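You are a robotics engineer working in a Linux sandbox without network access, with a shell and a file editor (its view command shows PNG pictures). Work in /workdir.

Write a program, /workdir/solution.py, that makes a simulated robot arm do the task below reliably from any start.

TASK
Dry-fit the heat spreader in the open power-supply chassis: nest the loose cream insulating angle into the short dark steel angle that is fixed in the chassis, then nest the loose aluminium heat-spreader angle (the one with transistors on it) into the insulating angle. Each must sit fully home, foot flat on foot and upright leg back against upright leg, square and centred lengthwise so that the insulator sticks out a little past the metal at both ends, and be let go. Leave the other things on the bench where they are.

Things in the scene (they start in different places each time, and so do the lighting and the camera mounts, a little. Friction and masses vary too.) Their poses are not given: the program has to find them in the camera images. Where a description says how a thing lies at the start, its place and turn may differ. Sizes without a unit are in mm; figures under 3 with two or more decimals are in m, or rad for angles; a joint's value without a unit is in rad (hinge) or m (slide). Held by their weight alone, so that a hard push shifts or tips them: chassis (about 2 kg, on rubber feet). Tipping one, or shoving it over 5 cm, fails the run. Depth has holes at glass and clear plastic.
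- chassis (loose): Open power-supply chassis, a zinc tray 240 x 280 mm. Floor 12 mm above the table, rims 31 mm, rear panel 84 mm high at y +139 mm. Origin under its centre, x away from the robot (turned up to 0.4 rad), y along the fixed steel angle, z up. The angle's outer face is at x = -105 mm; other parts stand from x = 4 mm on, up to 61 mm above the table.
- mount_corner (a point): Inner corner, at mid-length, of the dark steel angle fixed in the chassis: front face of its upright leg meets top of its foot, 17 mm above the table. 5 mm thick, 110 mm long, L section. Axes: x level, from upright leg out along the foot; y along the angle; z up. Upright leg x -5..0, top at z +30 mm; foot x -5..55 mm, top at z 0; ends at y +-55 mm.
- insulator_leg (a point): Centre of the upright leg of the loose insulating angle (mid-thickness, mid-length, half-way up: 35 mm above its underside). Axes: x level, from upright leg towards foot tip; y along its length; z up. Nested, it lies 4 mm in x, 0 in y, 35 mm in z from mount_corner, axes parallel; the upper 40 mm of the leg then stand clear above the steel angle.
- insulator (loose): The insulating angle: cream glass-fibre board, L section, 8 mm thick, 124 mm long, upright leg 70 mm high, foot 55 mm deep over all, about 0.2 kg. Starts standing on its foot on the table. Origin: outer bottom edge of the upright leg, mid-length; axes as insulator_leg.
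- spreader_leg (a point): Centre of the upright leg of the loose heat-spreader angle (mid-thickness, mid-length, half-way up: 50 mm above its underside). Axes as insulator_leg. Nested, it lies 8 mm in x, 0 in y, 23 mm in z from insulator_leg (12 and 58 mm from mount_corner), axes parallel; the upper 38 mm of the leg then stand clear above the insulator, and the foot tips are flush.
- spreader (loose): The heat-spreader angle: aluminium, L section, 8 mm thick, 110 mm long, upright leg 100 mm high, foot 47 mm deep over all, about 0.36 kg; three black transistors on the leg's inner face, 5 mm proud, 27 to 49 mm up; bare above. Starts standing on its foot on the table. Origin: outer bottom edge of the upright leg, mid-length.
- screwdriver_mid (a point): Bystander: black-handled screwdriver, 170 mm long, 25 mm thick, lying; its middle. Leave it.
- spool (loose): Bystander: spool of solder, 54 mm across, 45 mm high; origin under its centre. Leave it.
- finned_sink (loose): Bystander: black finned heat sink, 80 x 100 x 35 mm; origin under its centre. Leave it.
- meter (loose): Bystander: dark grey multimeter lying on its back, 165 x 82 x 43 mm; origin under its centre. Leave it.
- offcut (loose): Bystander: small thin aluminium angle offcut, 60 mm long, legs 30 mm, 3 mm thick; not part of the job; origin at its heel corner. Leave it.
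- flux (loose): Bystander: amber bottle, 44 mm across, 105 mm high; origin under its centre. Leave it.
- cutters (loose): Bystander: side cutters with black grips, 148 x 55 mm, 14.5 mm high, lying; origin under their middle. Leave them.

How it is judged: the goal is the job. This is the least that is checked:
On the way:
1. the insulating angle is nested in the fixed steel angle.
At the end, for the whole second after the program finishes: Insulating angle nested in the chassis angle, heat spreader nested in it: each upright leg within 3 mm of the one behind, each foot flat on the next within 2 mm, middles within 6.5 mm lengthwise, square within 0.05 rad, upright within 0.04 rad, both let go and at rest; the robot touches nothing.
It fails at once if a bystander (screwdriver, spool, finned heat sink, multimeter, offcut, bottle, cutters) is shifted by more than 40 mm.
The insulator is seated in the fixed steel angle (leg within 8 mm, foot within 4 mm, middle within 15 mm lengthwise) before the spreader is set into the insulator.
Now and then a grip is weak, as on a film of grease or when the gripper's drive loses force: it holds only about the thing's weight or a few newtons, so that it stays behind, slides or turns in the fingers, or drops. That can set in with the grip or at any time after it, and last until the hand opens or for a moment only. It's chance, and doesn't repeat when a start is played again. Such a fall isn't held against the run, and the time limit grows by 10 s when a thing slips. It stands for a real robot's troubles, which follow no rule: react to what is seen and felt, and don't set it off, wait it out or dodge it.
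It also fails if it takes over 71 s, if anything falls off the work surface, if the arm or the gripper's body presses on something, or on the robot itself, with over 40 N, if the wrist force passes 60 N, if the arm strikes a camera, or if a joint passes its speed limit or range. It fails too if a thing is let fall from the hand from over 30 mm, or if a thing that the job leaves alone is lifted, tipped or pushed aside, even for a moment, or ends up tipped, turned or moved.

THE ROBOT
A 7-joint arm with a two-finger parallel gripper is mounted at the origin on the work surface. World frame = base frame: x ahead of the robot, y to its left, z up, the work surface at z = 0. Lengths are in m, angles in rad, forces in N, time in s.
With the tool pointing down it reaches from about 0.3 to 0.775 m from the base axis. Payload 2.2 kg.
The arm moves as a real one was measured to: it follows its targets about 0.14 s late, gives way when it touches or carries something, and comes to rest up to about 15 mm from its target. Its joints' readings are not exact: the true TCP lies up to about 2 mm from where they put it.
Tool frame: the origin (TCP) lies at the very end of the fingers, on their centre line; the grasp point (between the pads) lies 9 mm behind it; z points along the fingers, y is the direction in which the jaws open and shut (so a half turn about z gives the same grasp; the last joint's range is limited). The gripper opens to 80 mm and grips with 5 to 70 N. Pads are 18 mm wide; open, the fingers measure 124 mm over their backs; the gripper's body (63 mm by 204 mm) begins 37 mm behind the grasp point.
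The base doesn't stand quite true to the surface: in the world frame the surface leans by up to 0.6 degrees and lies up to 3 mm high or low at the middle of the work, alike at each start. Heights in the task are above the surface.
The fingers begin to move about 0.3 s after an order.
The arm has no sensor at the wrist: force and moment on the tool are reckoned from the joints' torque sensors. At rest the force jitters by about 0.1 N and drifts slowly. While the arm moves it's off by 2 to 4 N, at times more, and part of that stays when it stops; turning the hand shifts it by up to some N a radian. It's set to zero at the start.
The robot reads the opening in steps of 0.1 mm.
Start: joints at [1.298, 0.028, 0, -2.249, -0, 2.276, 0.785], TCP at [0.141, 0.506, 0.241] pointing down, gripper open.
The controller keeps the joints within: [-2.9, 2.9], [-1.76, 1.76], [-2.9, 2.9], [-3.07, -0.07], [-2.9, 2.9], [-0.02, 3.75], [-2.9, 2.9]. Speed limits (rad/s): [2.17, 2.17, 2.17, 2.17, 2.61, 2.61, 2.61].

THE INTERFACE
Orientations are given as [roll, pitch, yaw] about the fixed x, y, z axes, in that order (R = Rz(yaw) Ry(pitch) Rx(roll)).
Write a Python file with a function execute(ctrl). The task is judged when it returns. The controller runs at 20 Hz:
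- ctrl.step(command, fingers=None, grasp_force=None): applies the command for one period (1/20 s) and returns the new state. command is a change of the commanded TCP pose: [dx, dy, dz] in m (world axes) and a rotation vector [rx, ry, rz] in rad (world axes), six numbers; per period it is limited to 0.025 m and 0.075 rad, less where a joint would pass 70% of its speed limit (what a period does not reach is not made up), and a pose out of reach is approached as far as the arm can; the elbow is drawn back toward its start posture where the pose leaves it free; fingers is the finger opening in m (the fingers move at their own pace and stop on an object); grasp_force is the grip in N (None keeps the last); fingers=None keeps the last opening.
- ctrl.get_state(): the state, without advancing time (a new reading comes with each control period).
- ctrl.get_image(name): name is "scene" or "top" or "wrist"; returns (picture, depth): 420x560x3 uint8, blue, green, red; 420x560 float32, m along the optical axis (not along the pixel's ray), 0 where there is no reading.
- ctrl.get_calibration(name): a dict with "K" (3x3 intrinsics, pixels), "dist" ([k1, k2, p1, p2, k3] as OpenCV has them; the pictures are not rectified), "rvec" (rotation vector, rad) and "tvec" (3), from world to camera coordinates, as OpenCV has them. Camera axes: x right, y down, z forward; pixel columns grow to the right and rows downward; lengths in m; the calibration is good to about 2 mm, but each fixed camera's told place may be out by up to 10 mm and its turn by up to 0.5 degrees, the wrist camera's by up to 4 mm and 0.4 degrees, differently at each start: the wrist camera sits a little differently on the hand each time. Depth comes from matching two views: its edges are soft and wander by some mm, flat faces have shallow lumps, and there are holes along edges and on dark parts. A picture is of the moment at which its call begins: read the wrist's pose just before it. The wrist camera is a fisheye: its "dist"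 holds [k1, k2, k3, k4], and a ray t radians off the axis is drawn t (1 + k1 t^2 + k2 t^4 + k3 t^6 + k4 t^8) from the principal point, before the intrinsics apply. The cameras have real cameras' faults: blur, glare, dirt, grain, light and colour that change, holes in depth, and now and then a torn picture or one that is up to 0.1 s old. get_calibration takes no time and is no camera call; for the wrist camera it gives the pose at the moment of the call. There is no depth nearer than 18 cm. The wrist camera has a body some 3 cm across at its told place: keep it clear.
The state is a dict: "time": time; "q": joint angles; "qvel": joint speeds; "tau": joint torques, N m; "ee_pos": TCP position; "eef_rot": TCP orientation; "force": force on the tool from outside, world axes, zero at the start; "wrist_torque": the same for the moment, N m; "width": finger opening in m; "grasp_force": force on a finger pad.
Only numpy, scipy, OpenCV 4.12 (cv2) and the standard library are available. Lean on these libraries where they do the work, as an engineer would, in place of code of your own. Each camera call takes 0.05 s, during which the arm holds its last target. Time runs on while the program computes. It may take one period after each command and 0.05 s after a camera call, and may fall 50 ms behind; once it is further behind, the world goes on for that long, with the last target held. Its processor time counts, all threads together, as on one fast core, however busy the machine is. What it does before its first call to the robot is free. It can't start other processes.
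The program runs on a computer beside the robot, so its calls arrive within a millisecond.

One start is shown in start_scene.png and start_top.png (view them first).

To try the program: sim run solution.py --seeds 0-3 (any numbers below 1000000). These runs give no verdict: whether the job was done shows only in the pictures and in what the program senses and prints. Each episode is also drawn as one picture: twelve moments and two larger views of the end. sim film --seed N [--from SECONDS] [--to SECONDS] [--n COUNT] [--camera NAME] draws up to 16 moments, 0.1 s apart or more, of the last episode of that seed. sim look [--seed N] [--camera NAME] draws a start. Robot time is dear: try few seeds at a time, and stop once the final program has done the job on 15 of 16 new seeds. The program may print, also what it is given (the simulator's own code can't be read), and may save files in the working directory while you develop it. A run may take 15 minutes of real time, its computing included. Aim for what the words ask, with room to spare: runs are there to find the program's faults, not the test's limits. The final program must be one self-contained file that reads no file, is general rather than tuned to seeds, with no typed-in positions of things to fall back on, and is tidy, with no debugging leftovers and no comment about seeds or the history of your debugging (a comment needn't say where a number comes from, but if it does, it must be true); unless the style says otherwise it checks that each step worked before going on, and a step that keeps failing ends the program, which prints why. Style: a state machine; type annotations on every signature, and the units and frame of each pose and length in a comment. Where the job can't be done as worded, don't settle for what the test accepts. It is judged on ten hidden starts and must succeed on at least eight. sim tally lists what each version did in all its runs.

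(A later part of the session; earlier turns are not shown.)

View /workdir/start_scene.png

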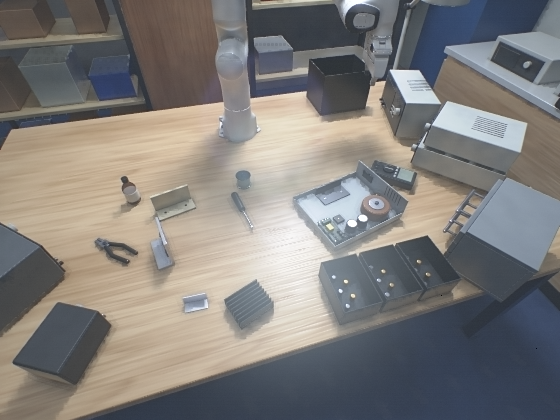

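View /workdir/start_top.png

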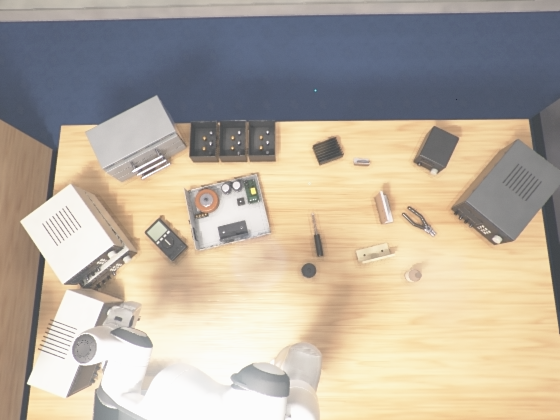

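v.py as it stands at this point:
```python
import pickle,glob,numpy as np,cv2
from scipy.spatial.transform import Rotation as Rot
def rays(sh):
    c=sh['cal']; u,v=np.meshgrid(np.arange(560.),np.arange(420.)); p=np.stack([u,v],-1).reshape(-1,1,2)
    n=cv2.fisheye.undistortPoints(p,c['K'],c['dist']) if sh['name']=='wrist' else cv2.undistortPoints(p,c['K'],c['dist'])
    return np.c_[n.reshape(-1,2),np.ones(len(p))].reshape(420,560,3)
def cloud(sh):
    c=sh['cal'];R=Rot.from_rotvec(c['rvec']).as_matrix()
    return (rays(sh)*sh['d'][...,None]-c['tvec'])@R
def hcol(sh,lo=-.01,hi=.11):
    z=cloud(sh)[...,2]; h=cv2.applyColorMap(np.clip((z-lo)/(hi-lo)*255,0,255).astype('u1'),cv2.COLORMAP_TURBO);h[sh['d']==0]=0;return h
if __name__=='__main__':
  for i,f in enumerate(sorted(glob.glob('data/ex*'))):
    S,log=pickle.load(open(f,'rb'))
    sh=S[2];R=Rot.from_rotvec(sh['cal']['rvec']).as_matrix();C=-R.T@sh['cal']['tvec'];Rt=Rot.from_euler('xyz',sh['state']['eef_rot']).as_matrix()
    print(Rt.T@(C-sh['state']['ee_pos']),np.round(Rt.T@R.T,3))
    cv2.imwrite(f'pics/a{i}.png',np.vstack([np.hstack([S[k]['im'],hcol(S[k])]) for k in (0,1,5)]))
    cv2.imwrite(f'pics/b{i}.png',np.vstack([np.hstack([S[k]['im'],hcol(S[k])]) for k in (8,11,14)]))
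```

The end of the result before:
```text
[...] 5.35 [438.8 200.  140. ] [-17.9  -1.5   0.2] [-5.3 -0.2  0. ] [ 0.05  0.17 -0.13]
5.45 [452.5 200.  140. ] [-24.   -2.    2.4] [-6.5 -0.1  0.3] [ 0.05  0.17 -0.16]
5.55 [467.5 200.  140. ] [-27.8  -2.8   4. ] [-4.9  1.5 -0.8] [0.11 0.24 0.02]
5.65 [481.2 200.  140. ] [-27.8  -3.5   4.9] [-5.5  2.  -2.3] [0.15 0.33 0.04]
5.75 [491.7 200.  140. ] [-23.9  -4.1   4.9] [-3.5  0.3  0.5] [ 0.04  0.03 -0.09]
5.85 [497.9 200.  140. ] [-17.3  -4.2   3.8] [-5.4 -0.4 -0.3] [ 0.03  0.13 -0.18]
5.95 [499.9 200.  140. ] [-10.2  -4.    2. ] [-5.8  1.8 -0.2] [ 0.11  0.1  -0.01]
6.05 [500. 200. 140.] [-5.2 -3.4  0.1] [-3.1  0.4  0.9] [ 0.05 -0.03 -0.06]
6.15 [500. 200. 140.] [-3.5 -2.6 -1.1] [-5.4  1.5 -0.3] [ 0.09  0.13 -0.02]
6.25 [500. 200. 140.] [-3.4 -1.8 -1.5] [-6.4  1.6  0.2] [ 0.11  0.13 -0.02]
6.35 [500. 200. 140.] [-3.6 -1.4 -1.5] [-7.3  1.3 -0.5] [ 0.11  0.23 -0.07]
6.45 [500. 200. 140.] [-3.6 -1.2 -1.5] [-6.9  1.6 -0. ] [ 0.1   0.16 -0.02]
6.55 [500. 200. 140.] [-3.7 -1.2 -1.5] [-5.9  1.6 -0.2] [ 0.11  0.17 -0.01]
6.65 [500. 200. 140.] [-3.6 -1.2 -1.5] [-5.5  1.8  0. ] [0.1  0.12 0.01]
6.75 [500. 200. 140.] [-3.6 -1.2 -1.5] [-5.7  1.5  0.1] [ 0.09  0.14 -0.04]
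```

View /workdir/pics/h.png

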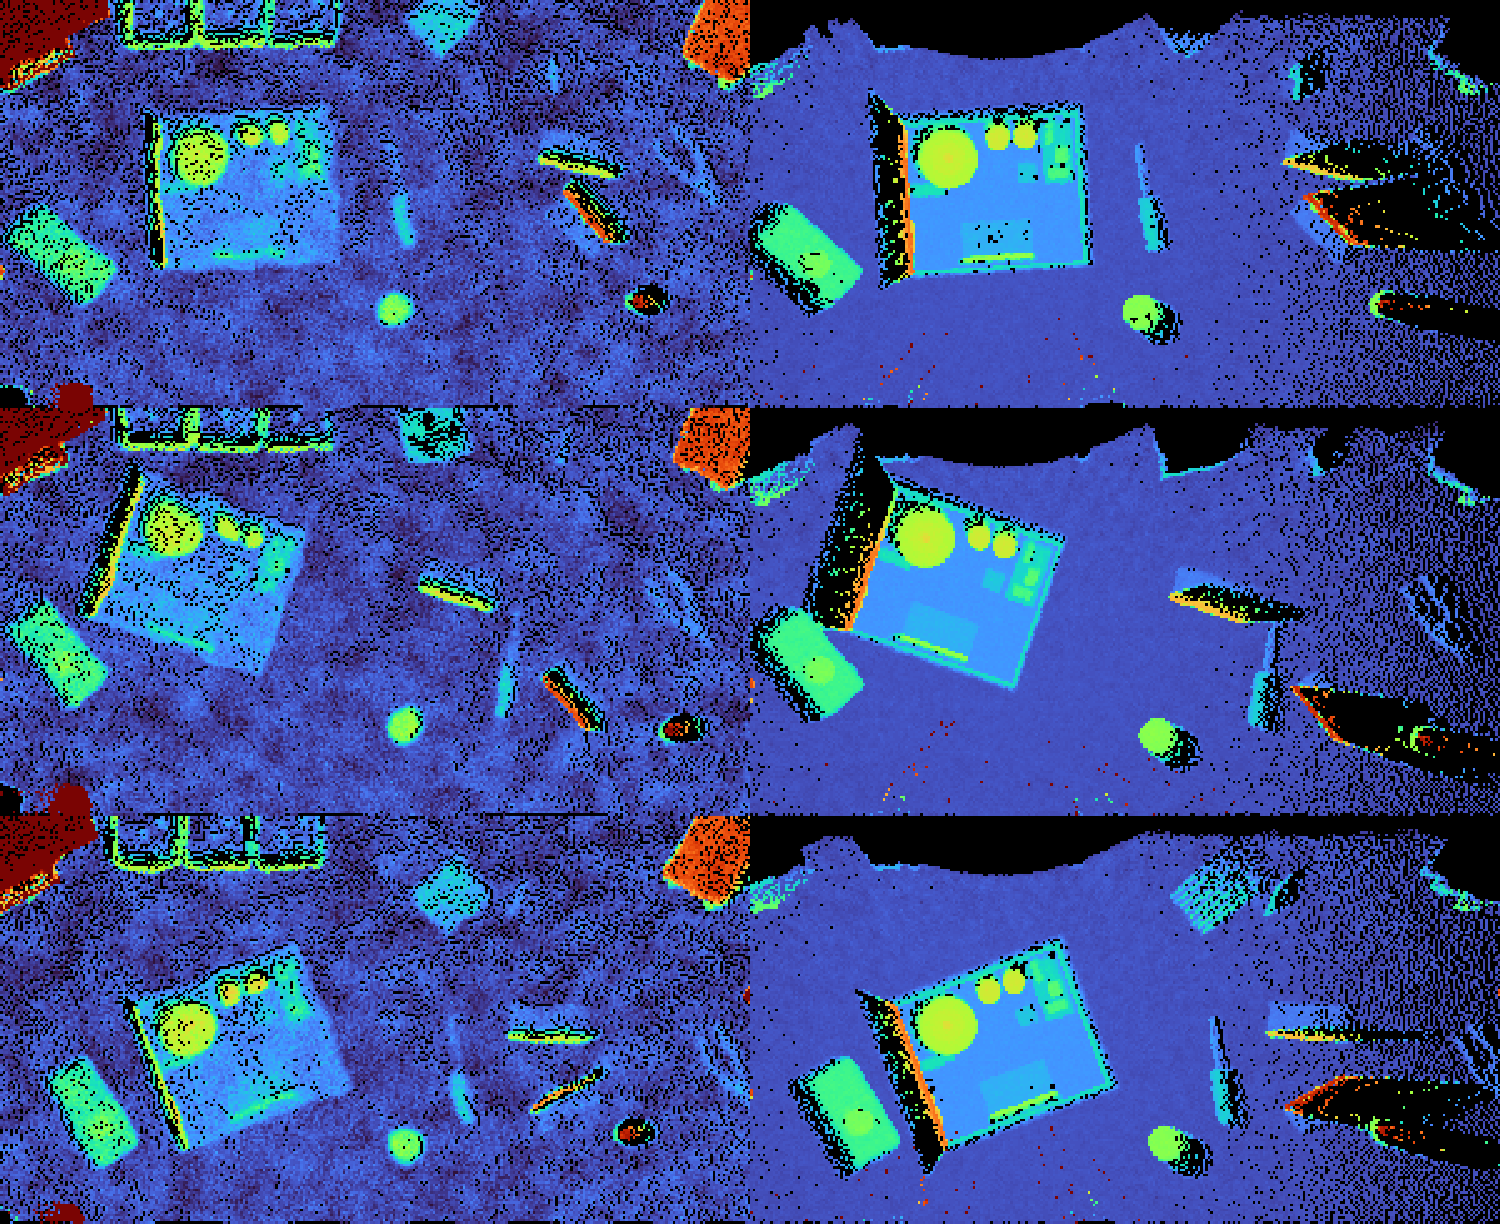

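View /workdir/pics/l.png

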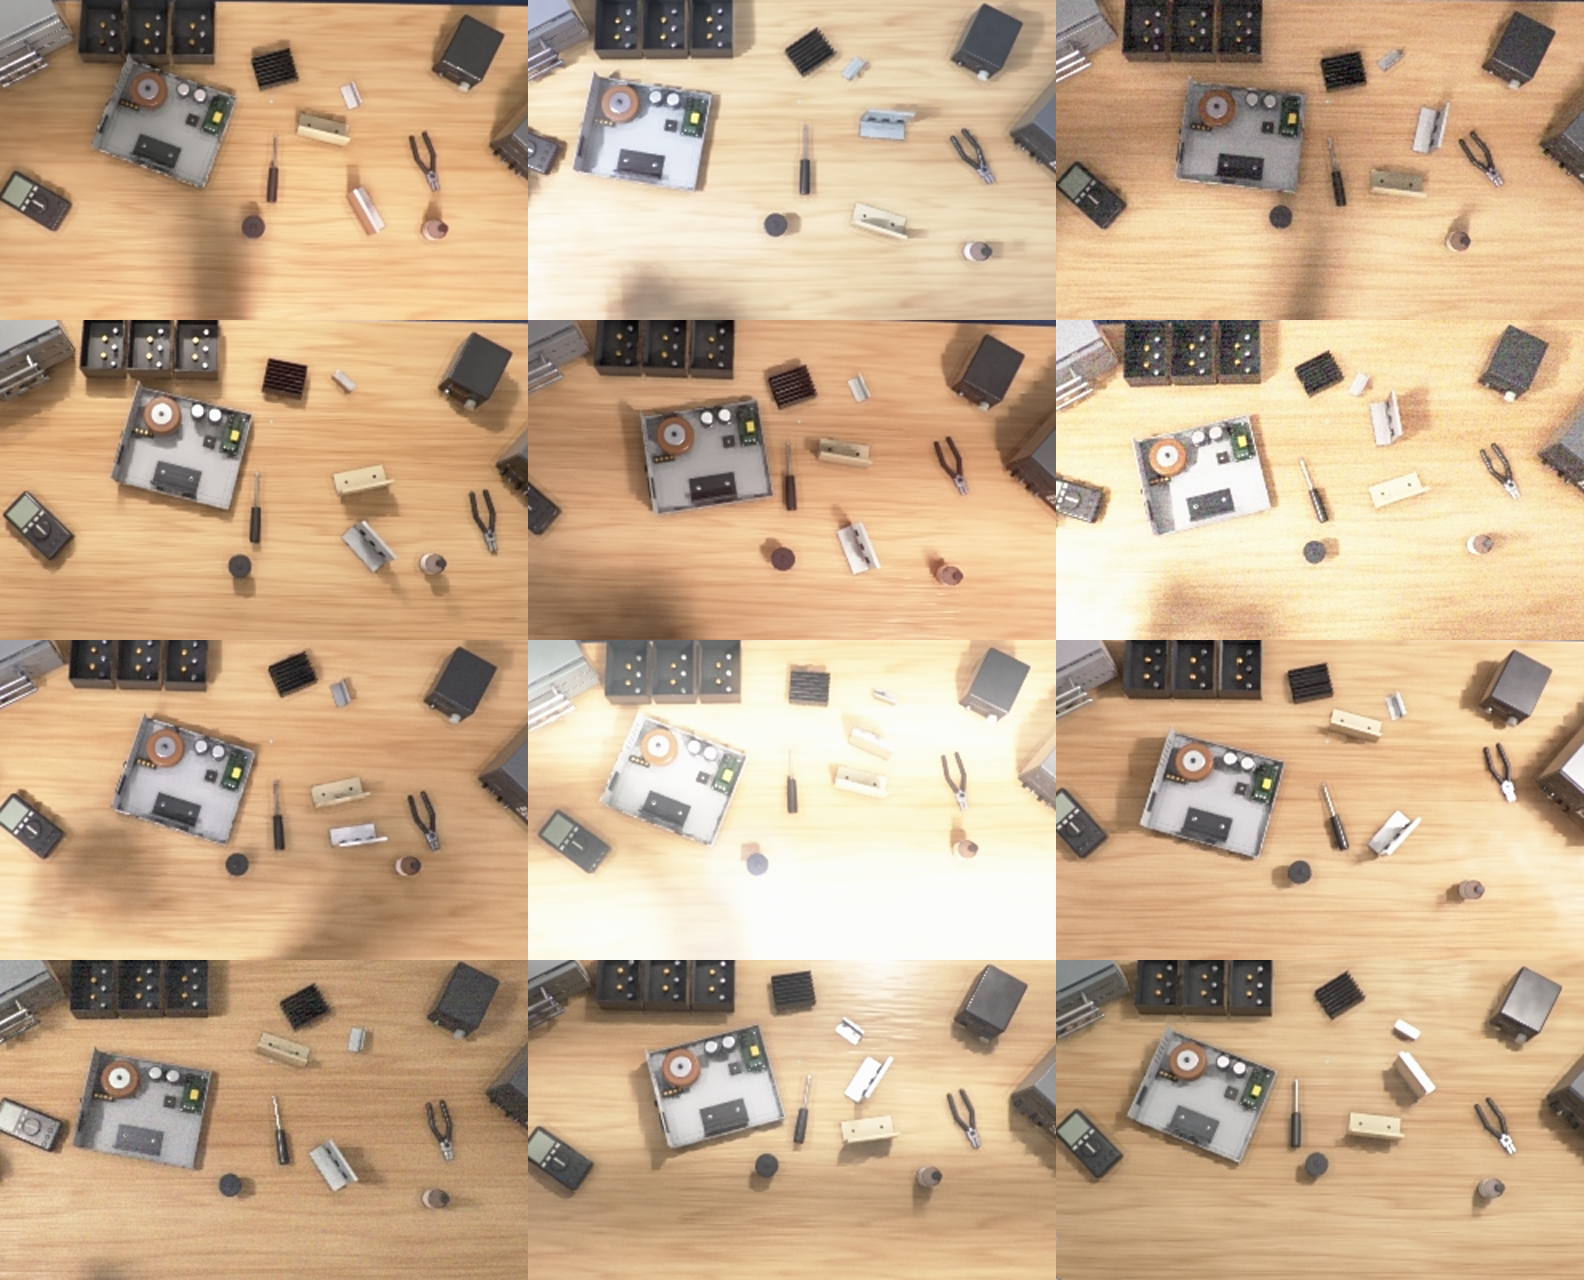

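```bash
cd /workdir; cat > solution.py <<'E'
"""Nest the insulating angle in the chassis' steel angle, then the heat spreader in the insulator.

Units are m, rad, N and s throughout. A Pose is a 4x4 rigid transform; poses and points are in the
world (robot base) frame unless a comment names another. A "height" is measured from the table.
Angle frame: origin on the outer bottom edge at mid-length, x towards the foot's tip, y lengthwise, z up.
Tool frame: origin at the TCP, z along the fingers, y the direction in which the jaws move.
"""
from dataclasses import dataclass
from enum import Enum, auto
from typing import Any, Callable, Optional, Sequence

import cv2
import numpy as np
from scipy.spatial import cKDTree
from scipy.spatial.transform import Rotation

Pose = np.ndarray


@dataclass(frozen=True)
class Angle:
    """An L section; lengths in m, angle frame."""
    name: str
    thickness: float
    length: float
    height: float
    depth: float
    covered: tuple[float, float] = (0.0, 0.0)  # z range of the leg's inner face that carries parts

    def boxes(self) -> np.ndarray:
        """Low and high corners of the leg and of the foot (m, angle frame)."""
        low = [0.0, -self.length / 2, 0.0]
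        return np.array([[low, [self.thickness, self.length / 2, self.height]],
                         [low, [self.depth, self.length / 2, self.thickness]]])


STEEL = Angle("steel angle", 0.005, 0.110, 0.035, 0.060)
INSULATOR = Angle("insulator", 0.008, 0.124, 0.070, 0.055)
SPREADER = Angle("spreader", 0.008, 0.110, 0.100, 0.047, (0.0, 0.054))

# Chassis: m, chassis frame.
CHASSIS_HALF_X, CHASSIS_HALF_Y = 0.120, 0.140
CHASSIS_FLOOR = 0.012
STEEL_X = -0.105
CHASSIS_MAX_YAW = 0.48  # rad, world

# Robot.
PERIOD = 0.05  # s
LAG_STEPS = 3  # periods by which the arm follows its target
REACH = 0.78  # m from the base axis, near the table
VIEW_REACH = (0.33, 0.69)  # m from the base axis, at viewing height
JOINT7_LIMIT = 2.78  # rad, inside the true range
BODY_BEHIND_TCP = 0.046  # m along tool z
BODY_HALF = (0.0315, 0.102)  # m, tool x and y
FINGERS_HALF = (0.011, 0.041)  # m, tool x and y, at OPENING
OPENING = 0.038  # m between the pads, around a leg
GRIP_FORCE = 60.0  # N
TOOL_IN_ANGLE = np.array([[0.0, 1, 0], [1, 0, 0], [0, 0, -1]])  # tool axes on a leg, angle frame

# Strategy.
VIEW_ABOVE = 0.235  # m from the top of a leg up to the camera: beyond its blind range
GRIP_DEPTH = (0.010, 0.029)  # m from the top of a leg down to the TCP: least, wanted
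CARRY_CLEARANCE = 0.025  # m under a carried angle
LANDING_GAP = 0.010  # m between the legs when the foot is set down
FAST, CARRY, SLOW = 0.42, 0.25, 0.10  # m/s
MAX_TRIES = 4


# ---------------------------------------------------------------- geometry

def make_pose(position: Sequence[float], rotation: Optional[np.ndarray] = None) -> Pose:
    """Pose from a position (m) and a rotation matrix, both in the same parent frame."""
    pose = np.eye(4)
    pose[:3, 3] = position
    if rotation is not None:
        pose[:3, :3] = rotation
    return pose


def turn(rotvec: Sequence[float]) -> np.ndarray:
    """Matrix of a rotation vector (rad)."""
    return Rotation.from_rotvec(rotvec).as_matrix()


def lean_of(up: np.ndarray) -> np.ndarray:
    """Rotation vector (rad) of the shortest turn from the z axis to the unit vector `up`."""
    axis = np.array([-up[1], up[0], 0.0])
    sine = np.linalg.norm(axis)
    return axis * np.arctan2(sine, up[2]) / max(sine, 1e-12)


def to_local(pose: Pose, points: np.ndarray) -> np.ndarray:
    """World points (m) in the frame of `pose`."""
    return (points - pose[:3, 3]) @ pose[:3, :3]


def to_world(pose: Pose, points: np.ndarray) -> np.ndarray:
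    """Points (m) of the frame `pose` in the world."""
    return points @ pose[:3, :3].T + pose[:3, 3]


def difference(goal: Pose, start: Pose) -> np.ndarray:
    """Shift (m) and rotation vector (rad), world axes, that take `start` to `goal`."""
    rotvec = Rotation.from_matrix(goal[:3, :3] @ start[:3, :3].T).as_rotvec()
    return np.r_[goal[:3, 3] - start[:3, 3], rotvec]


def displaced(pose: Pose, change: np.ndarray) -> Pose:
    """`pose` after a shift (m) and a turn about its own origin (rad), world axes."""
    return make_pose(pose[:3, 3] + change[:3], turn(change[3:]) @ pose[:3, :3])


def at_z(pose: Pose, z: float) -> Pose:
    """`pose` moved vertically to world z (m)."""
    return make_pose([pose[0, 3], pose[1, 3], z], pose[:3, :3])


def levelled(pose: Pose, up: np.ndarray) -> Pose:
    """`pose` turned about its origin until its z axis is `up` (unit vector, world)."""
    return pose @ make_pose([0, 0, 0], turn(lean_of(up @ pose[:3, :3])))


def tool_coordinates(tool: Pose) -> np.ndarray:
    """World position (m), lean about world x and y (rad) and approximate joint 7 angle (rad)."""
    lean = lean_of(-tool[:3, 2])
    heading = turn(-lean) @ tool[:3, 0]
    joint7 = np.pi / 4 + np.arctan2(tool[1, 3], tool[0, 3]) - np.arctan2(heading[1], heading[0])
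    return np.r_[tool[:3, 3], lean[:2], (joint7 + np.pi) % (2 * np.pi) - np.pi]


def tool_pose(coordinates: np.ndarray) -> Pose:
    """Inverse of tool_coordinates."""
    x, y, z, lean_x, lean_y, joint7 = coordinates
    yaw = np.pi / 4 + np.arctan2(y, x) - joint7
    return make_pose([x, y, z], turn([lean_x, lean_y, 0]) @ turn([0, 0, yaw]) @ np.diag([1.0, -1, -1]))


def within_joint7(tool: Pose) -> Pose:
    """The tool pose, turned about the fingers as little as needed to suit the last joint."""
    coordinates = tool_coordinates(tool)
    coordinates[5] = np.clip(coordinates[5], -JOINT7_LIMIT, JOINT7_LIMIT)
    return tool_pose(coordinates)


# ---------------------------------------------------------------- perception

class View:
    """A depth picture as world points (m), with the table plane fitted to them."""

    def __init__(self, depth: np.ndarray, rays: np.ndarray, camera: Pose) -> None:
        """`depth` in m along the optical axis; `rays` per pixel in the camera frame, with z = 1."""
        valid = (depth > 0) & (np.abs(depth - cv2.medianBlur(depth, 3)) < 0.02 * depth)
        points = to_world(camera, rays[valid] * depth[valid, None])
        on_bench = ((np.hypot(points[:, 0], points[:, 1]) < REACH + 0.15) & (points[:, 0] > 0.15)
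                    & (points[:, 2] > -0.04) & (points[:, 2] < 0.18))
        self.points = points = points[on_bench]
        self.eye = camera[:3, 3]  # m, world
        design = np.c_[points[:, :2], np.ones(len(points))]
        self.plane = fit_table(design[::9], points[::9, 2])  # table z = plane . (x, y, 1)
        self.heights = points[:, 2] - design @ self.plane
        normal = np.r_[-self.plane[:2], 1.0]
        self.up = normal / np.linalg.norm(normal)

    def table_z(self, xy: np.ndarray) -> float:
        """World z (m) of the table at world `xy` (m)."""
        return float(self.plane @ [xy[0], xy[1], 1.0])

    def standing(self, xy: np.ndarray, height: float, yaw: float) -> Pose:
        """Pose parallel to the table at world `xy` (m), `height` (m) and world `yaw` (rad)."""
        return levelled(make_pose([*xy, self.table_z(xy) + height], turn([0, 0, yaw])), self.up)


def fit_table(design: np.ndarray, z: np.ndarray) -> np.ndarray:
    """Robust plane z = plane . (x, y, 1) through the lowest broad layer of world points (m)."""
    plane = np.array([0.0, 0.0, np.percentile(z, 20)])
    for band in (0.010, 0.007, 0.005, 0.004, 0.003):
        near = np.abs(z - design @ plane) < band
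        plane = np.linalg.lstsq(design[near], z[near], rcond=None)[0]
    return plane


class HeightMap:
    """Greatest height (m) per cell of a square about a world xy centre; NaN where nothing is seen."""

    def __init__(self, view: View, centre: np.ndarray, half_size: float, cell: float) -> None:
        self.cell = cell
        size = int(2 * half_size / cell)
        corner = np.asarray(centre) - half_size
        index = np.floor((view.points[:, :2] - corner) / cell).astype(int)
        inside = ((index >= 0) & (index < size)).all(axis=1)
        grid = np.full((size, size), -1.0, np.float32)
        np.maximum.at(grid, tuple(index[inside].T), view.heights[inside].astype(np.float32))
        grid = cv2.dilate(grid, np.ones((3, 3), np.uint8))
        self.heights = np.where(grid > -1, grid, np.nan)
        self.xy = corner + (np.moveaxis(np.indices(grid.shape), 0, -1) + 0.5) * cell  # m, world

    def share(self, low: float, high: float, yaw: float, *rectangles: Sequence[float]) -> np.ndarray:
        """For a template laid on each cell, the share of it that has a height in low..high (m).

        Rectangles are (x0, x1, y0, y1) in m, in a frame on the cell turned by world `yaw` (rad).
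        """
        radius = int(1.42 * np.abs(rectangles).max() / self.cell) + 1
        u, v = (np.indices((2 * radius + 1,) * 2) - radius) * self.cell
        x, y = np.cos(yaw) * u + np.sin(yaw) * v, np.cos(yaw) * v - np.sin(yaw) * u
        kernel = np.any([(x >= x0) & (x <= x1) & (y >= y0) & (y <= y1) for x0, x1, y0, y1 in rectangles], axis=0)
        layer = ((self.heights > low) & (self.heights < high)).astype(np.float32)
        return cv2.filter2D(layer, -1, (kernel / kernel.sum()).astype(np.float32), borderType=cv2.BORDER_CONSTANT)


def find_steel_roughly(view: View) -> Optional[Pose]:
    """Rough pose of the steel angle, from the outline of the chassis in an overhead view."""
    grid = HeightMap(view, np.zeros(2), REACH + 0.15, 0.006)
    hx, hy = CHASSIS_HALF_X, CHASSIS_HALF_Y
    yaws = np.linspace(-CHASSIS_MAX_YAW, CHASSIS_MAX_YAW, 13)
    scores = np.array([
        grid.share(0.007, 0.070, yaw, (-hx, hx, -hy, hy))
        + grid.share(0.007, 0.026, yaw, (STEEL_X + 0.02, 0.0, 0.02 - hy, hy - 0.02))
        + grid.share(0.040, 0.095, yaw, (-hx, hx, hy - 0.005, hy + 0.005))
        + grid.share(-0.02, 0.007, yaw, (-hx - 0.03, -hx - 0.01, -hy, hy), (-hx, hx, -hy - 0.03, -hy - 0.01))
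        for yaw in yaws]) / 4
    k, i, j = np.unravel_index(scores.argmax(), scores.shape)
    if scores[k, i, j] < 0.7:
        return None
    return view.standing(grid.xy[i, j], CHASSIS_FLOOR, yaws[k]) @ make_pose([STEEL_X, 0, 0])


def leg_candidates(view: View, angle: Angle, centre: np.ndarray, radius: float, base: float) -> list[Pose]:
    """Poses, both ways round, on the ridges that look most like the top of the angle's leg.

    The search covers `radius` (m) about world xy `centre` (m), for a foot at height `base` (m).
    """
    cell = 0.003 if radius < 0.1 else 0.005
    grid = HeightMap(view, centre, radius + angle.length, cell)
    top, half = base + angle.height, angle.length / 2
    low = top - min(0.02, 0.3 * angle.height)
    yaws = np.linspace(0, np.pi, 30, endpoint=False)
    scores = np.array([
        grid.share(low, top + 0.010, yaw, (-0.003, 0.003, -half, half))
        - grid.share(low, 1.0, yaw, (-0.006, 0.006, half + 0.008, half + 0.03),
                     (-0.006, 0.006, -half - 0.03, -half - 0.008))
        - grid.share(low, 1.0, yaw, (0.018, 0.03, -half, half), (-0.03, -0.018, -half, half))
        for yaw in yaws])
    best = scores.max(axis=0)
    best[(np.linalg.norm(grid.xy - centre, axis=2) > radius) | (np.linalg.norm(grid.xy, axis=2) > REACH)] = 0
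    poses = []
    while len(poses) < 6 and best.max() > 0.3:
        i, j = np.unravel_index(best.argmax(), best.shape)
        yaw = yaws[scores[:, i, j].argmax()]
        poses += [view.standing(grid.xy[i, j], base, yaw + flip) @ make_pose([-angle.thickness / 2, 0, 0])
                  for flip in (0, np.pi)]
        best[np.linalg.norm(grid.xy - grid.xy[i, j], axis=2) < 0.05] = 0
    return poses


def cast(boxes: np.ndarray, eye: np.ndarray, directions: np.ndarray) -> np.ndarray:
    """Multiple of each direction at which a ray from `eye` meets a box (all in one frame); else inf."""
    with np.errstate(divide="ignore", invalid="ignore"):
        crossings = (boxes[:, :, None, :] - eye) / directions
    enter, leave = crossings.min(axis=1).max(axis=2), crossings.max(axis=1).min(axis=2)
    return np.where(enter <= leave, enter, np.inf).min(axis=0)


def visible_surface(angle: Angle, eye: np.ndarray) -> tuple[np.ndarray, np.ndarray]:
    """Points (m), clear of the edges, and their normals on the faces seen from `eye` (m); angle frame."""
    t, step, margin = angle.thickness, 0.003, 0.005
    profile = [(t / 2, angle.height, 0, 1)]
    profile += [(0, z, -1, 0) for z in np.arange(2 * margin, angle.height - margin, step)]
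    profile += [(t, z, 1, 0) for z in np.arange(t + margin, angle.height - margin, step)
                if not angle.covered[0] < z < angle.covered[1]]
    profile += [(x, t, 0, 1) for x in np.arange(t + margin, angle.depth - margin, step)]
    rows = np.array([(x, y, z, nx, 0, nz) for x, z, nx, nz in profile
                     for y in np.linspace(-1, 1, 24) * (angle.length / 2 - margin)])
    points, normals = rows[:, :3], rows[:, 3:]
    seen = cast(angle.boxes(), eye, points - eye) > 1 - 1e-6
    return points[seen], normals[seen]


class AngleFit:
    """Registers the model of an angle to the part of a view that lies around a first guess."""

    def __init__(self, view: View, angle: Angle, guess: Pose) -> None:
        self.view, self.angle, self.pose = view, angle, guess
        axis = to_world(guess, np.array([angle.depth / 3, 0, angle.height / 2])) - view.eye
        rays = view.points - view.eye
        cosine = rays @ axis / np.sqrt(np.einsum("ij,ij->i", rays, rays) * (axis @ axis))
        self.points = view.points[cosine > np.cos(0.10 / np.linalg.norm(axis))]
        self.tree = cKDTree(self.points, balanced_tree=False)

    def align_faces(self, gates: Sequence[float], may_lean: bool) -> None:
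        """Point-to-plane ICP, one round per pairing distance in `gates` (m)."""
        free = [0, 1, 2, 3, 4, 5] if may_lean else [0, 1, 2, 5]
        for gate in gates:
            model, normals = visible_surface(self.angle, to_local(self.pose, self.view.eye))
            distance, index = self.tree.query(to_world(self.pose, model), distance_upper_bound=gate)
            paired = np.isfinite(distance)
            if paired.sum() < 20:
                return
            model, normals = model[paired], normals[paired]
            residual = np.sum((to_local(self.pose, self.points[index[paired]]) - model) * normals, axis=1)
            jacobian = np.c_[normals, np.cross(model, normals)][:, free]
            weighted = jacobian.T / (1 + (3 * residual / gate) ** 2)
            damping = np.diag(np.array([1, 1, 1, 1e-3, 1e-3, 1e-3])[free])
            change = np.zeros(6)
            change[free] = np.linalg.solve(weighted @ jacobian + damping, weighted @ residual)
            self.pose = self.pose @ make_pose(change[:3], turn(change[3:]))

    def align_ends(self) -> None:
        """Centre the model between the two places where rays begin to pass the leg."""
        eye = to_local(self.pose, self.view.eye)
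        rays = to_local(self.pose, self.points) - eye
        boxes = self.angle.boxes()
        boxes[:, :, 1] *= 1.4
        reach = cast(boxes, eye, rays)
        rays, reach = rays[np.isfinite(reach)], reach[np.isfinite(reach)]
        hits = eye + rays * reach[:, None]
        upper = hits[:, 2] > 0.5 * self.angle.height
        stopped = (eye + rays)[:, 2] > 0.65 * hits[:, 2]
        ends = []
        for side in (1, -1):
            chosen = upper & (side * hits[:, 1] > 0)
            if chosen.sum() < 10:
                return
            order = np.argsort(side * hits[chosen, 1])
            votes = np.cumsum(np.where(stopped[chosen][order], 1, -1))
            ends.append(hits[chosen, 1][order][votes.argmax()])
        self.seen_length = ends[0] - ends[1]
        self.pose = self.pose @ make_pose([0, np.mean(ends), 0])

    def agreement(self, tolerance: float) -> float:
        """Share of the rays meeting the model whose measured range is within `tolerance` (m) of it."""
        eye = to_local(self.pose, self.view.eye)
        rays = to_local(self.pose, self.points) - eye
        error = (cast(self.angle.boxes(), eye, rays) - 1) * np.linalg.norm(rays, axis=1)
        return float(np.sum(np.abs(error) < tolerance) / max(np.isfinite(error).sum(), 30))


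def find_roughly(view: View, angle: Angle, keep_out: Pose) -> Optional[Pose]:
    """Rough pose of an angle standing on the table, from an overhead view; `keep_out` is the chassis."""
    best, best_score = None, -np.inf
    for rank, pose in enumerate(leg_candidates(view, angle, np.array([REACH / 2, 0.0]), 0.65, 0.0)):
        if (np.abs(to_local(keep_out, pose[:3, 3])[:2]) < (CHASSIS_HALF_X + 0.02, CHASSIS_HALF_Y + 0.02)).all():
            continue
        x, y, z = to_local(pose, view.points).T
        x -= angle.thickness / 2
        beside = (np.abs(y) < 0.4 * angle.length) & (np.abs(np.abs(x) - 0.027) < 0.013) & (z < 0.015)
        foot_in_front = np.sum(np.sign(x[beside]) * np.sign(z[beside] - angle.thickness / 2)) / (beside.sum() + 1)
        score = foot_in_front - 2 * (rank // 2)
        if score > best_score:
            best, best_score = pose, score
    return best


def locate(view: View, angle: Angle, centre: np.ndarray, radius: float, bases: Sequence[float]) -> Optional[Pose]:
    """Pose of an angle in a wrist view, within `radius` (m) of world xy `centre` (m).

    `bases` are the heights (m) near which its underside may be, the likeliest first.
    """
    best, best_score = None, 0.55
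    for base in bases:
        for guess in leg_candidates(view, angle, centre, radius, base):
            fit = AngleFit(view, angle, guess)
            fit.align_faces((0.012, 0.008), may_lean=False)
            fit.align_faces((0.015, 0.010, 0.006), may_lean=angle is not STEEL)
            fit.align_ends()
            fit.align_faces((0.004, 0.004), may_lean=angle is not STEEL)
            score = fit.agreement(0.004)
            if score > best_score:
                best, best_score = fit, score
        if best_score > 0.7:
            break
    if best is None:
        return None
    if best.pose[:3, 2] @ view.up > np.cos(0.03):
        best.pose = levelled(best.pose, view.up)
        best.align_faces((0.004, 0.003), may_lean=False)
    best.align_ends()
    print('  locate', angle.name, round(best_score, 2), round(best.seen_length, 4))
    return best.pose


def surroundings(view: View, angle: Angle, pose: Pose) -> np.ndarray:
    """World points (m) that stand up from the table and do not belong to the angle at `pose`."""
    points = view.points[view.heights > 0.02]
    eye = to_local(pose, view.eye)
    padded = angle.boxes() + np.array([-0.006, 0.006])[:, None]
    local = to_local(pose, points)
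    return points[cast(padded, eye, local - eye) > 1]


def highest(values: np.ndarray) -> float:
    """The greatest of the values, a few strays apart; -inf if there are only strays."""
    return float(np.partition(values, -6)[-6]) if len(values) >= 6 else -np.inf


def plan_grasp(angle: Angle, pose: Pose, obstacles: np.ndarray) -> Optional[Pose]:
    """Tool pose on the leg, as deep and central as the obstacles (world points, m) allow."""
    best, best_score = None, -np.inf
    for along in (0.0, 0.01, -0.01, 0.02, -0.02, 0.03, -0.03, 0.04, -0.04):  # m, angle y
        on_top = within_joint7(pose @ make_pose([angle.thickness / 2, along, angle.height], TOOL_IN_ANGLE))
        local = to_local(on_top, obstacles)
        depth = GRIP_DEPTH[1]
        for half, behind in ((FINGERS_HALF, 0.0), (BODY_HALF, BODY_BEHIND_TCP)):
            below = (np.abs(local[:, :2]) < np.add(half, 0.007)).all(axis=1)
            depth = min(depth, behind - highest(-local[below, 2]) - 0.004)
        score = depth - 0.7 * abs(along)
        if depth >= GRIP_DEPTH[0] and score > best_score:
            best, best_score = on_top @ make_pose([0, 0, depth]), score
    return best


def highest_on_way(angle: Angle, in_hand: Pose, start: Pose, goal: Pose, obstacles: np.ndarray) -> float:
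    """World z (m) of the highest obstacle under an angle carried between two tool poses.

    `in_hand` is the angle's pose in the tool frame.
    """
    swept = np.zeros(len(obstacles), bool)
    for coordinates in np.linspace(tool_coordinates(start), tool_coordinates(goal), 20):
        x, y, _ = to_local(tool_pose(coordinates) @ in_hand, obstacles).T
        swept |= (np.abs(x - angle.depth / 2) < angle.depth / 2 + 0.02) & (np.abs(y) < angle.length / 2 + 0.02)
    return highest(obstacles[swept, 2])


# ---------------------------------------------------------------- robot

class GripLost(Exception):
    """The fingers have shut on nothing while they should be holding an angle."""


class Robot:
    """Motion, gripper and cameras. The arm is sent `target` plus `trim`, which cancels its sag and friction."""

    def __init__(self, ctrl: Any) -> None:
        self.ctrl = ctrl
        self.state = ctrl.get_state()
        self.target = self.sent = self.pose  # TCP poses
        self.trim = np.zeros(6)  # m and rad, world axes
        self.holding = False
        self.rays: dict[str, np.ndarray] = {}
        self.eye_in_tool = to_local(self.pose, self.camera_pose("wrist")[:3, 3])  # m, tool frame

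    @property
    def pose(self) -> Pose:
        """Measured TCP pose."""
        return make_pose(self.state["ee_pos"], Rotation.from_euler("xyz", self.state["eef_rot"]).as_matrix())

    def step(self, opening: Optional[float] = None) -> None:
        """Send the trimmed target, and a finger opening (m) if given, for one period."""
        wanted = displaced(self.target, self.trim)
        self.state = self.ctrl.step(difference(wanted, self.sent), fingers=opening, grasp_force=GRIP_FORCE)
        self.sent = wanted
        if self.holding and self.state["width"] < 0.004:
            self.holding = False
            raise GripLost

    def correct(self, error: np.ndarray, gain: float = 0.15) -> None:
        """Integrate a pose error (m and rad, world axes) into the trim."""
        limit = np.repeat([0.02, 0.06], 3)
        self.trim = np.clip(self.trim + gain * error, -limit, limit)

    def move(self, *legs: tuple[Pose, float], exact: bool = False) -> None:
        """Pass through (TCP pose, speed in m/s) legs with rounded corners; trim on the way if `exact`."""
        path = [tool_coordinates(self.target)]
        for goal, speed in legs:
            start, end = path[-1], tool_coordinates(within_joint7(goal))
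            change = end - start
            yaw = np.arctan2(end[1], end[0]) - np.arctan2(start[1], start[0]) - change[5]
            duration = max(np.linalg.norm(change[:3]) / speed, np.linalg.norm([*change[3:5], yaw]) / 1.3,
                           abs(change[5]) / 1.6, PERIOD)
            path += list(np.linspace(start, end, int(np.ceil(duration / PERIOD)) + 1)[1:])
        window = np.hanning(11)[1:-1]
        padded = np.pad(path, ((len(window) - 2, len(window) - 1), (0, 0)), mode="edge")
        smooth = np.array([np.convolve(column, window / window.sum(), "valid") for column in padded.T]).T
        history = [self.target] * LAG_STEPS
        for coordinates in smooth:
            self.target = tool_pose(coordinates)
            history.append(self.target)
            self.step()
            if exact:
                self.correct(difference(history[-1 - LAG_STEPS], self.pose), 0.1)

    def settle(self, tolerance: float, timeout: float) -> None:
        """Trim until the TCP is within `tolerance` (m) of the target, and as true in angle, or `timeout` (s)."""
        for count in range(int(timeout / PERIOD)):
            self.step()
            if count >= LAG_STEPS:
                error = difference(self.target, self.pose)
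                if np.abs(error[:3]).max() < tolerance and np.abs(error[3:]).max() < 6 * tolerance:
                    return
                self.correct(error)

    def rest(self) -> None:
        """Wait until the hand has been still for longer than a picture can be old."""
        still = 0
        for _ in range(24):
            before = self.pose
            self.step()
            change = difference(self.pose, before)
            still = still + 1 if np.linalg.norm(change[:3]) + 0.3 * np.linalg.norm(change[3:]) < 0.0004 else 0
            if still >= 2:
                return

    def fingers(self, opening: float, done: Callable[[dict], bool]) -> bool:
        """Order an opening (m) and wait for `done(state)`; False if that does not come."""
        for _ in range(30):
            self.step(opening)
            if done(self.state):
                return True
        return False

    def camera_pose(self, name: str) -> Pose:
        """Pose of a camera now."""
        calibration = self.ctrl.get_calibration(name)
        return np.linalg.inv(make_pose(np.ravel(calibration["tvec"]), turn(np.ravel(calibration["rvec"]))))

    def view(self, name: str) -> View:
        """Take a depth picture."""
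        camera = self.camera_pose(name)
        depth = self.ctrl.get_image(name)[1]
        if name not in self.rays:
            calibration = self.ctrl.get_calibration(name)
            pixels = np.indices(depth.shape, float)[::-1].reshape(2, -1).T.reshape(-1, 1, 2).copy()
            undistort = cv2.fisheye.undistortPoints if name == "wrist" else cv2.undistortPoints
            flat = undistort(pixels, np.asarray(calibration["K"]), np.asarray(calibration["dist"]))
            self.rays[name] = np.dstack([flat.reshape(*depth.shape, 2), np.ones(depth.shape)])
        return View(depth, self.rays[name], camera)
E
cat > off1.py <<'E'
import pickle,glob,time,numpy as np
from solution import *
import v
def mk(sh): 
    c=sh['cal'];return View(sh['d'],v.rays(sh),np.linalg.inv(make_pose(c['tvec'],turn(c['rvec']))))
def f(p): return None if p is None else (np.round(p[:3,3]*1e3,1),np.round(Rotation.from_matrix(p[:3,:3]).as_euler('xyz'),3))
if __name__=='__main__':
  cv2.setNumThreads(1)
  for fn in sorted(glob.glob('data/ex*')):
    S,_=pickle.load(open(fn,'rb')); top=mk(S[0]); t=time.process_time()
    st=find_steel_roughly(top); print('steel',f(st),time.process_time()-t)
    for k in (5,8,9,10):
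        V=mk(S[k]);t=time.process_time();print(k,f(locate(V,STEEL,st[:2,3],.05,[.012])),time.process_time()-t)
    for a in (INSULATOR,SPREADER):
        t=time.process_time();p=find_roughly(top,a,st@make_pose([.105,0,0]));print(a.name,f(p),time.process_time()-t)
        V=mk(S[11]);t=time.process_time();print(f(locate(V,a,p[:2,3],.05,[0])),time.process_time()-t)
E
OMP_NUM_THREADS=1 python3 off1.py
```

```text
steel (array([432. , 201. ,  12.7]), array([-0.008,  0.001, -0.   ])) 0.28109917799999995
  locate steel angle 0.96 0.1082
5 (array([435.8, 203.5,  10.6]), array([-0.003,  0.007,  0.066])) 0.23647255199999995
  locate steel angle 0.98 0.1088
8 (array([436.5, 203.3,  10.6]), array([-0.003,  0.007,  0.062])) 0.199670974
  locate steel angle 0.99 0.1087
9 (array([436.6, 203.2,  10.6]), array([-0.003,  0.007,  0.063])) 0.265913375
  locate steel angle 0.98 0.1091
10 (array([436.7, 203.7,  11.3]), array([-0.002,  0.007,  0.062])) 0.2573652390000001
insulator (array([ 584.6, -320.7,    4.8]), array([-0.008, -0.001, -0.209])) 0.59766407
  locate insulator 0.85 0.1237
(array([ 574.4, -310.4,   -2. ]), array([ 0.001,  0.008, -0.234])) 0.26640314399999987
spreader (array([ 505.2, -340.5,    5. ]), array([0.006, 0.006, 2.304])) 0.5434985289999998
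  locate spreader 0.87 0.1105
(array([ 501.8, -333.7,   -1.5]), array([ 0.004, -0.007,  2.312])) 0.22854141500000003
steel (array([479.3, 306. ,  20.3]), array([ 0.001, -0.007, -0.32 ])) 0.2529257249999999
  locate steel angle 0.95 0.1083
5 (array([463.5, 303.9,   8.1]), array([-0.011,  0.001, -0.325])) 0.2278320770000004
  locate steel angle 0.96 0.1097
8 (array([464.4, 305.7,   7.7]), array([-0.011,  0.002, -0.33 ])) 0.2615407110000003
  locate steel angle 0.97 0.1108
9 (array([464.7, 306.2,   7.8]), array([-0.011,  0.002, -0.335])) 0.24917996300000045
  locate steel angle 0.97 0.1088
10 (array([465.2, 307.6,   8.4]), array([-0.01 ,  0.002, -0.336])) 0.2831475769999994
insulator (array([ 539.7, -125.3,    9.1]), array([ 0.001, -0.007, -0.314])) 0.5441354089999999
  locate insulator 0.88 0.1243
(array([ 526.3, -130.3,   -2.4]), array([-0.005,  0.005, -0.319])) 0.23285092999999968
spreader (array([ 374.8, -299.5,    8.2]), array([ 0.004, -0.005, -0.838])) 0.5007680059999995
  locate spreader 0.7 0.1144
(array([ 369.7, -295.5,   -0.9]), array([-0.007,  0.001, -0.942])) 0.2210738489999997
steel (array([371.3, 174. ,  11.3]), array([ 0.005, -0.   ,  0.32 ])) 0.23462543099999955
  locate steel angle 0.97 0.1083
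5 (array([385.4, 161.6,  11.2]), array([-0.002,  0.008,  0.357])) 0.2050926679999998
  locate steel angle 0.98 0.1081
8 (array([386.3, 162. ,  10.8]), array([-0.002,  0.008,  0.358])) 0.22436437299999934
  locate steel angle 0.97 0.1085
9 (array([386.3, 161.7,  10.9]), array([-0.002,  0.008,  0.357])) 0.21940010799999943
  locate steel angle 0.97 0.1091
10 (array([386.7, 161.4,  11.5]), array([-0.001,  0.008,  0.362])) 0.19156265699999953
insulator (array([ 489.5, -271.5,   -2.9]), array([0.005, 0.001, 0.   ])) 0.5650740089999999
  locate insulator 0.87 0.1242
(array([ 493.2, -287.4,   -1. ]), array([ 0.001,  0.008, -0.071])) 0.24524573999999966
spreader (array([ 385.7, -255.1,   -2.7]), array([-5.000e-03,  2.000e-03, -2.513e+00])) 0.531597519
  locate spreader 0.96 0.1072
(array([ 408.9, -304.3,   -0.6]), array([-0.005, -0.006, -2.648])) 0.23330305100000004
```

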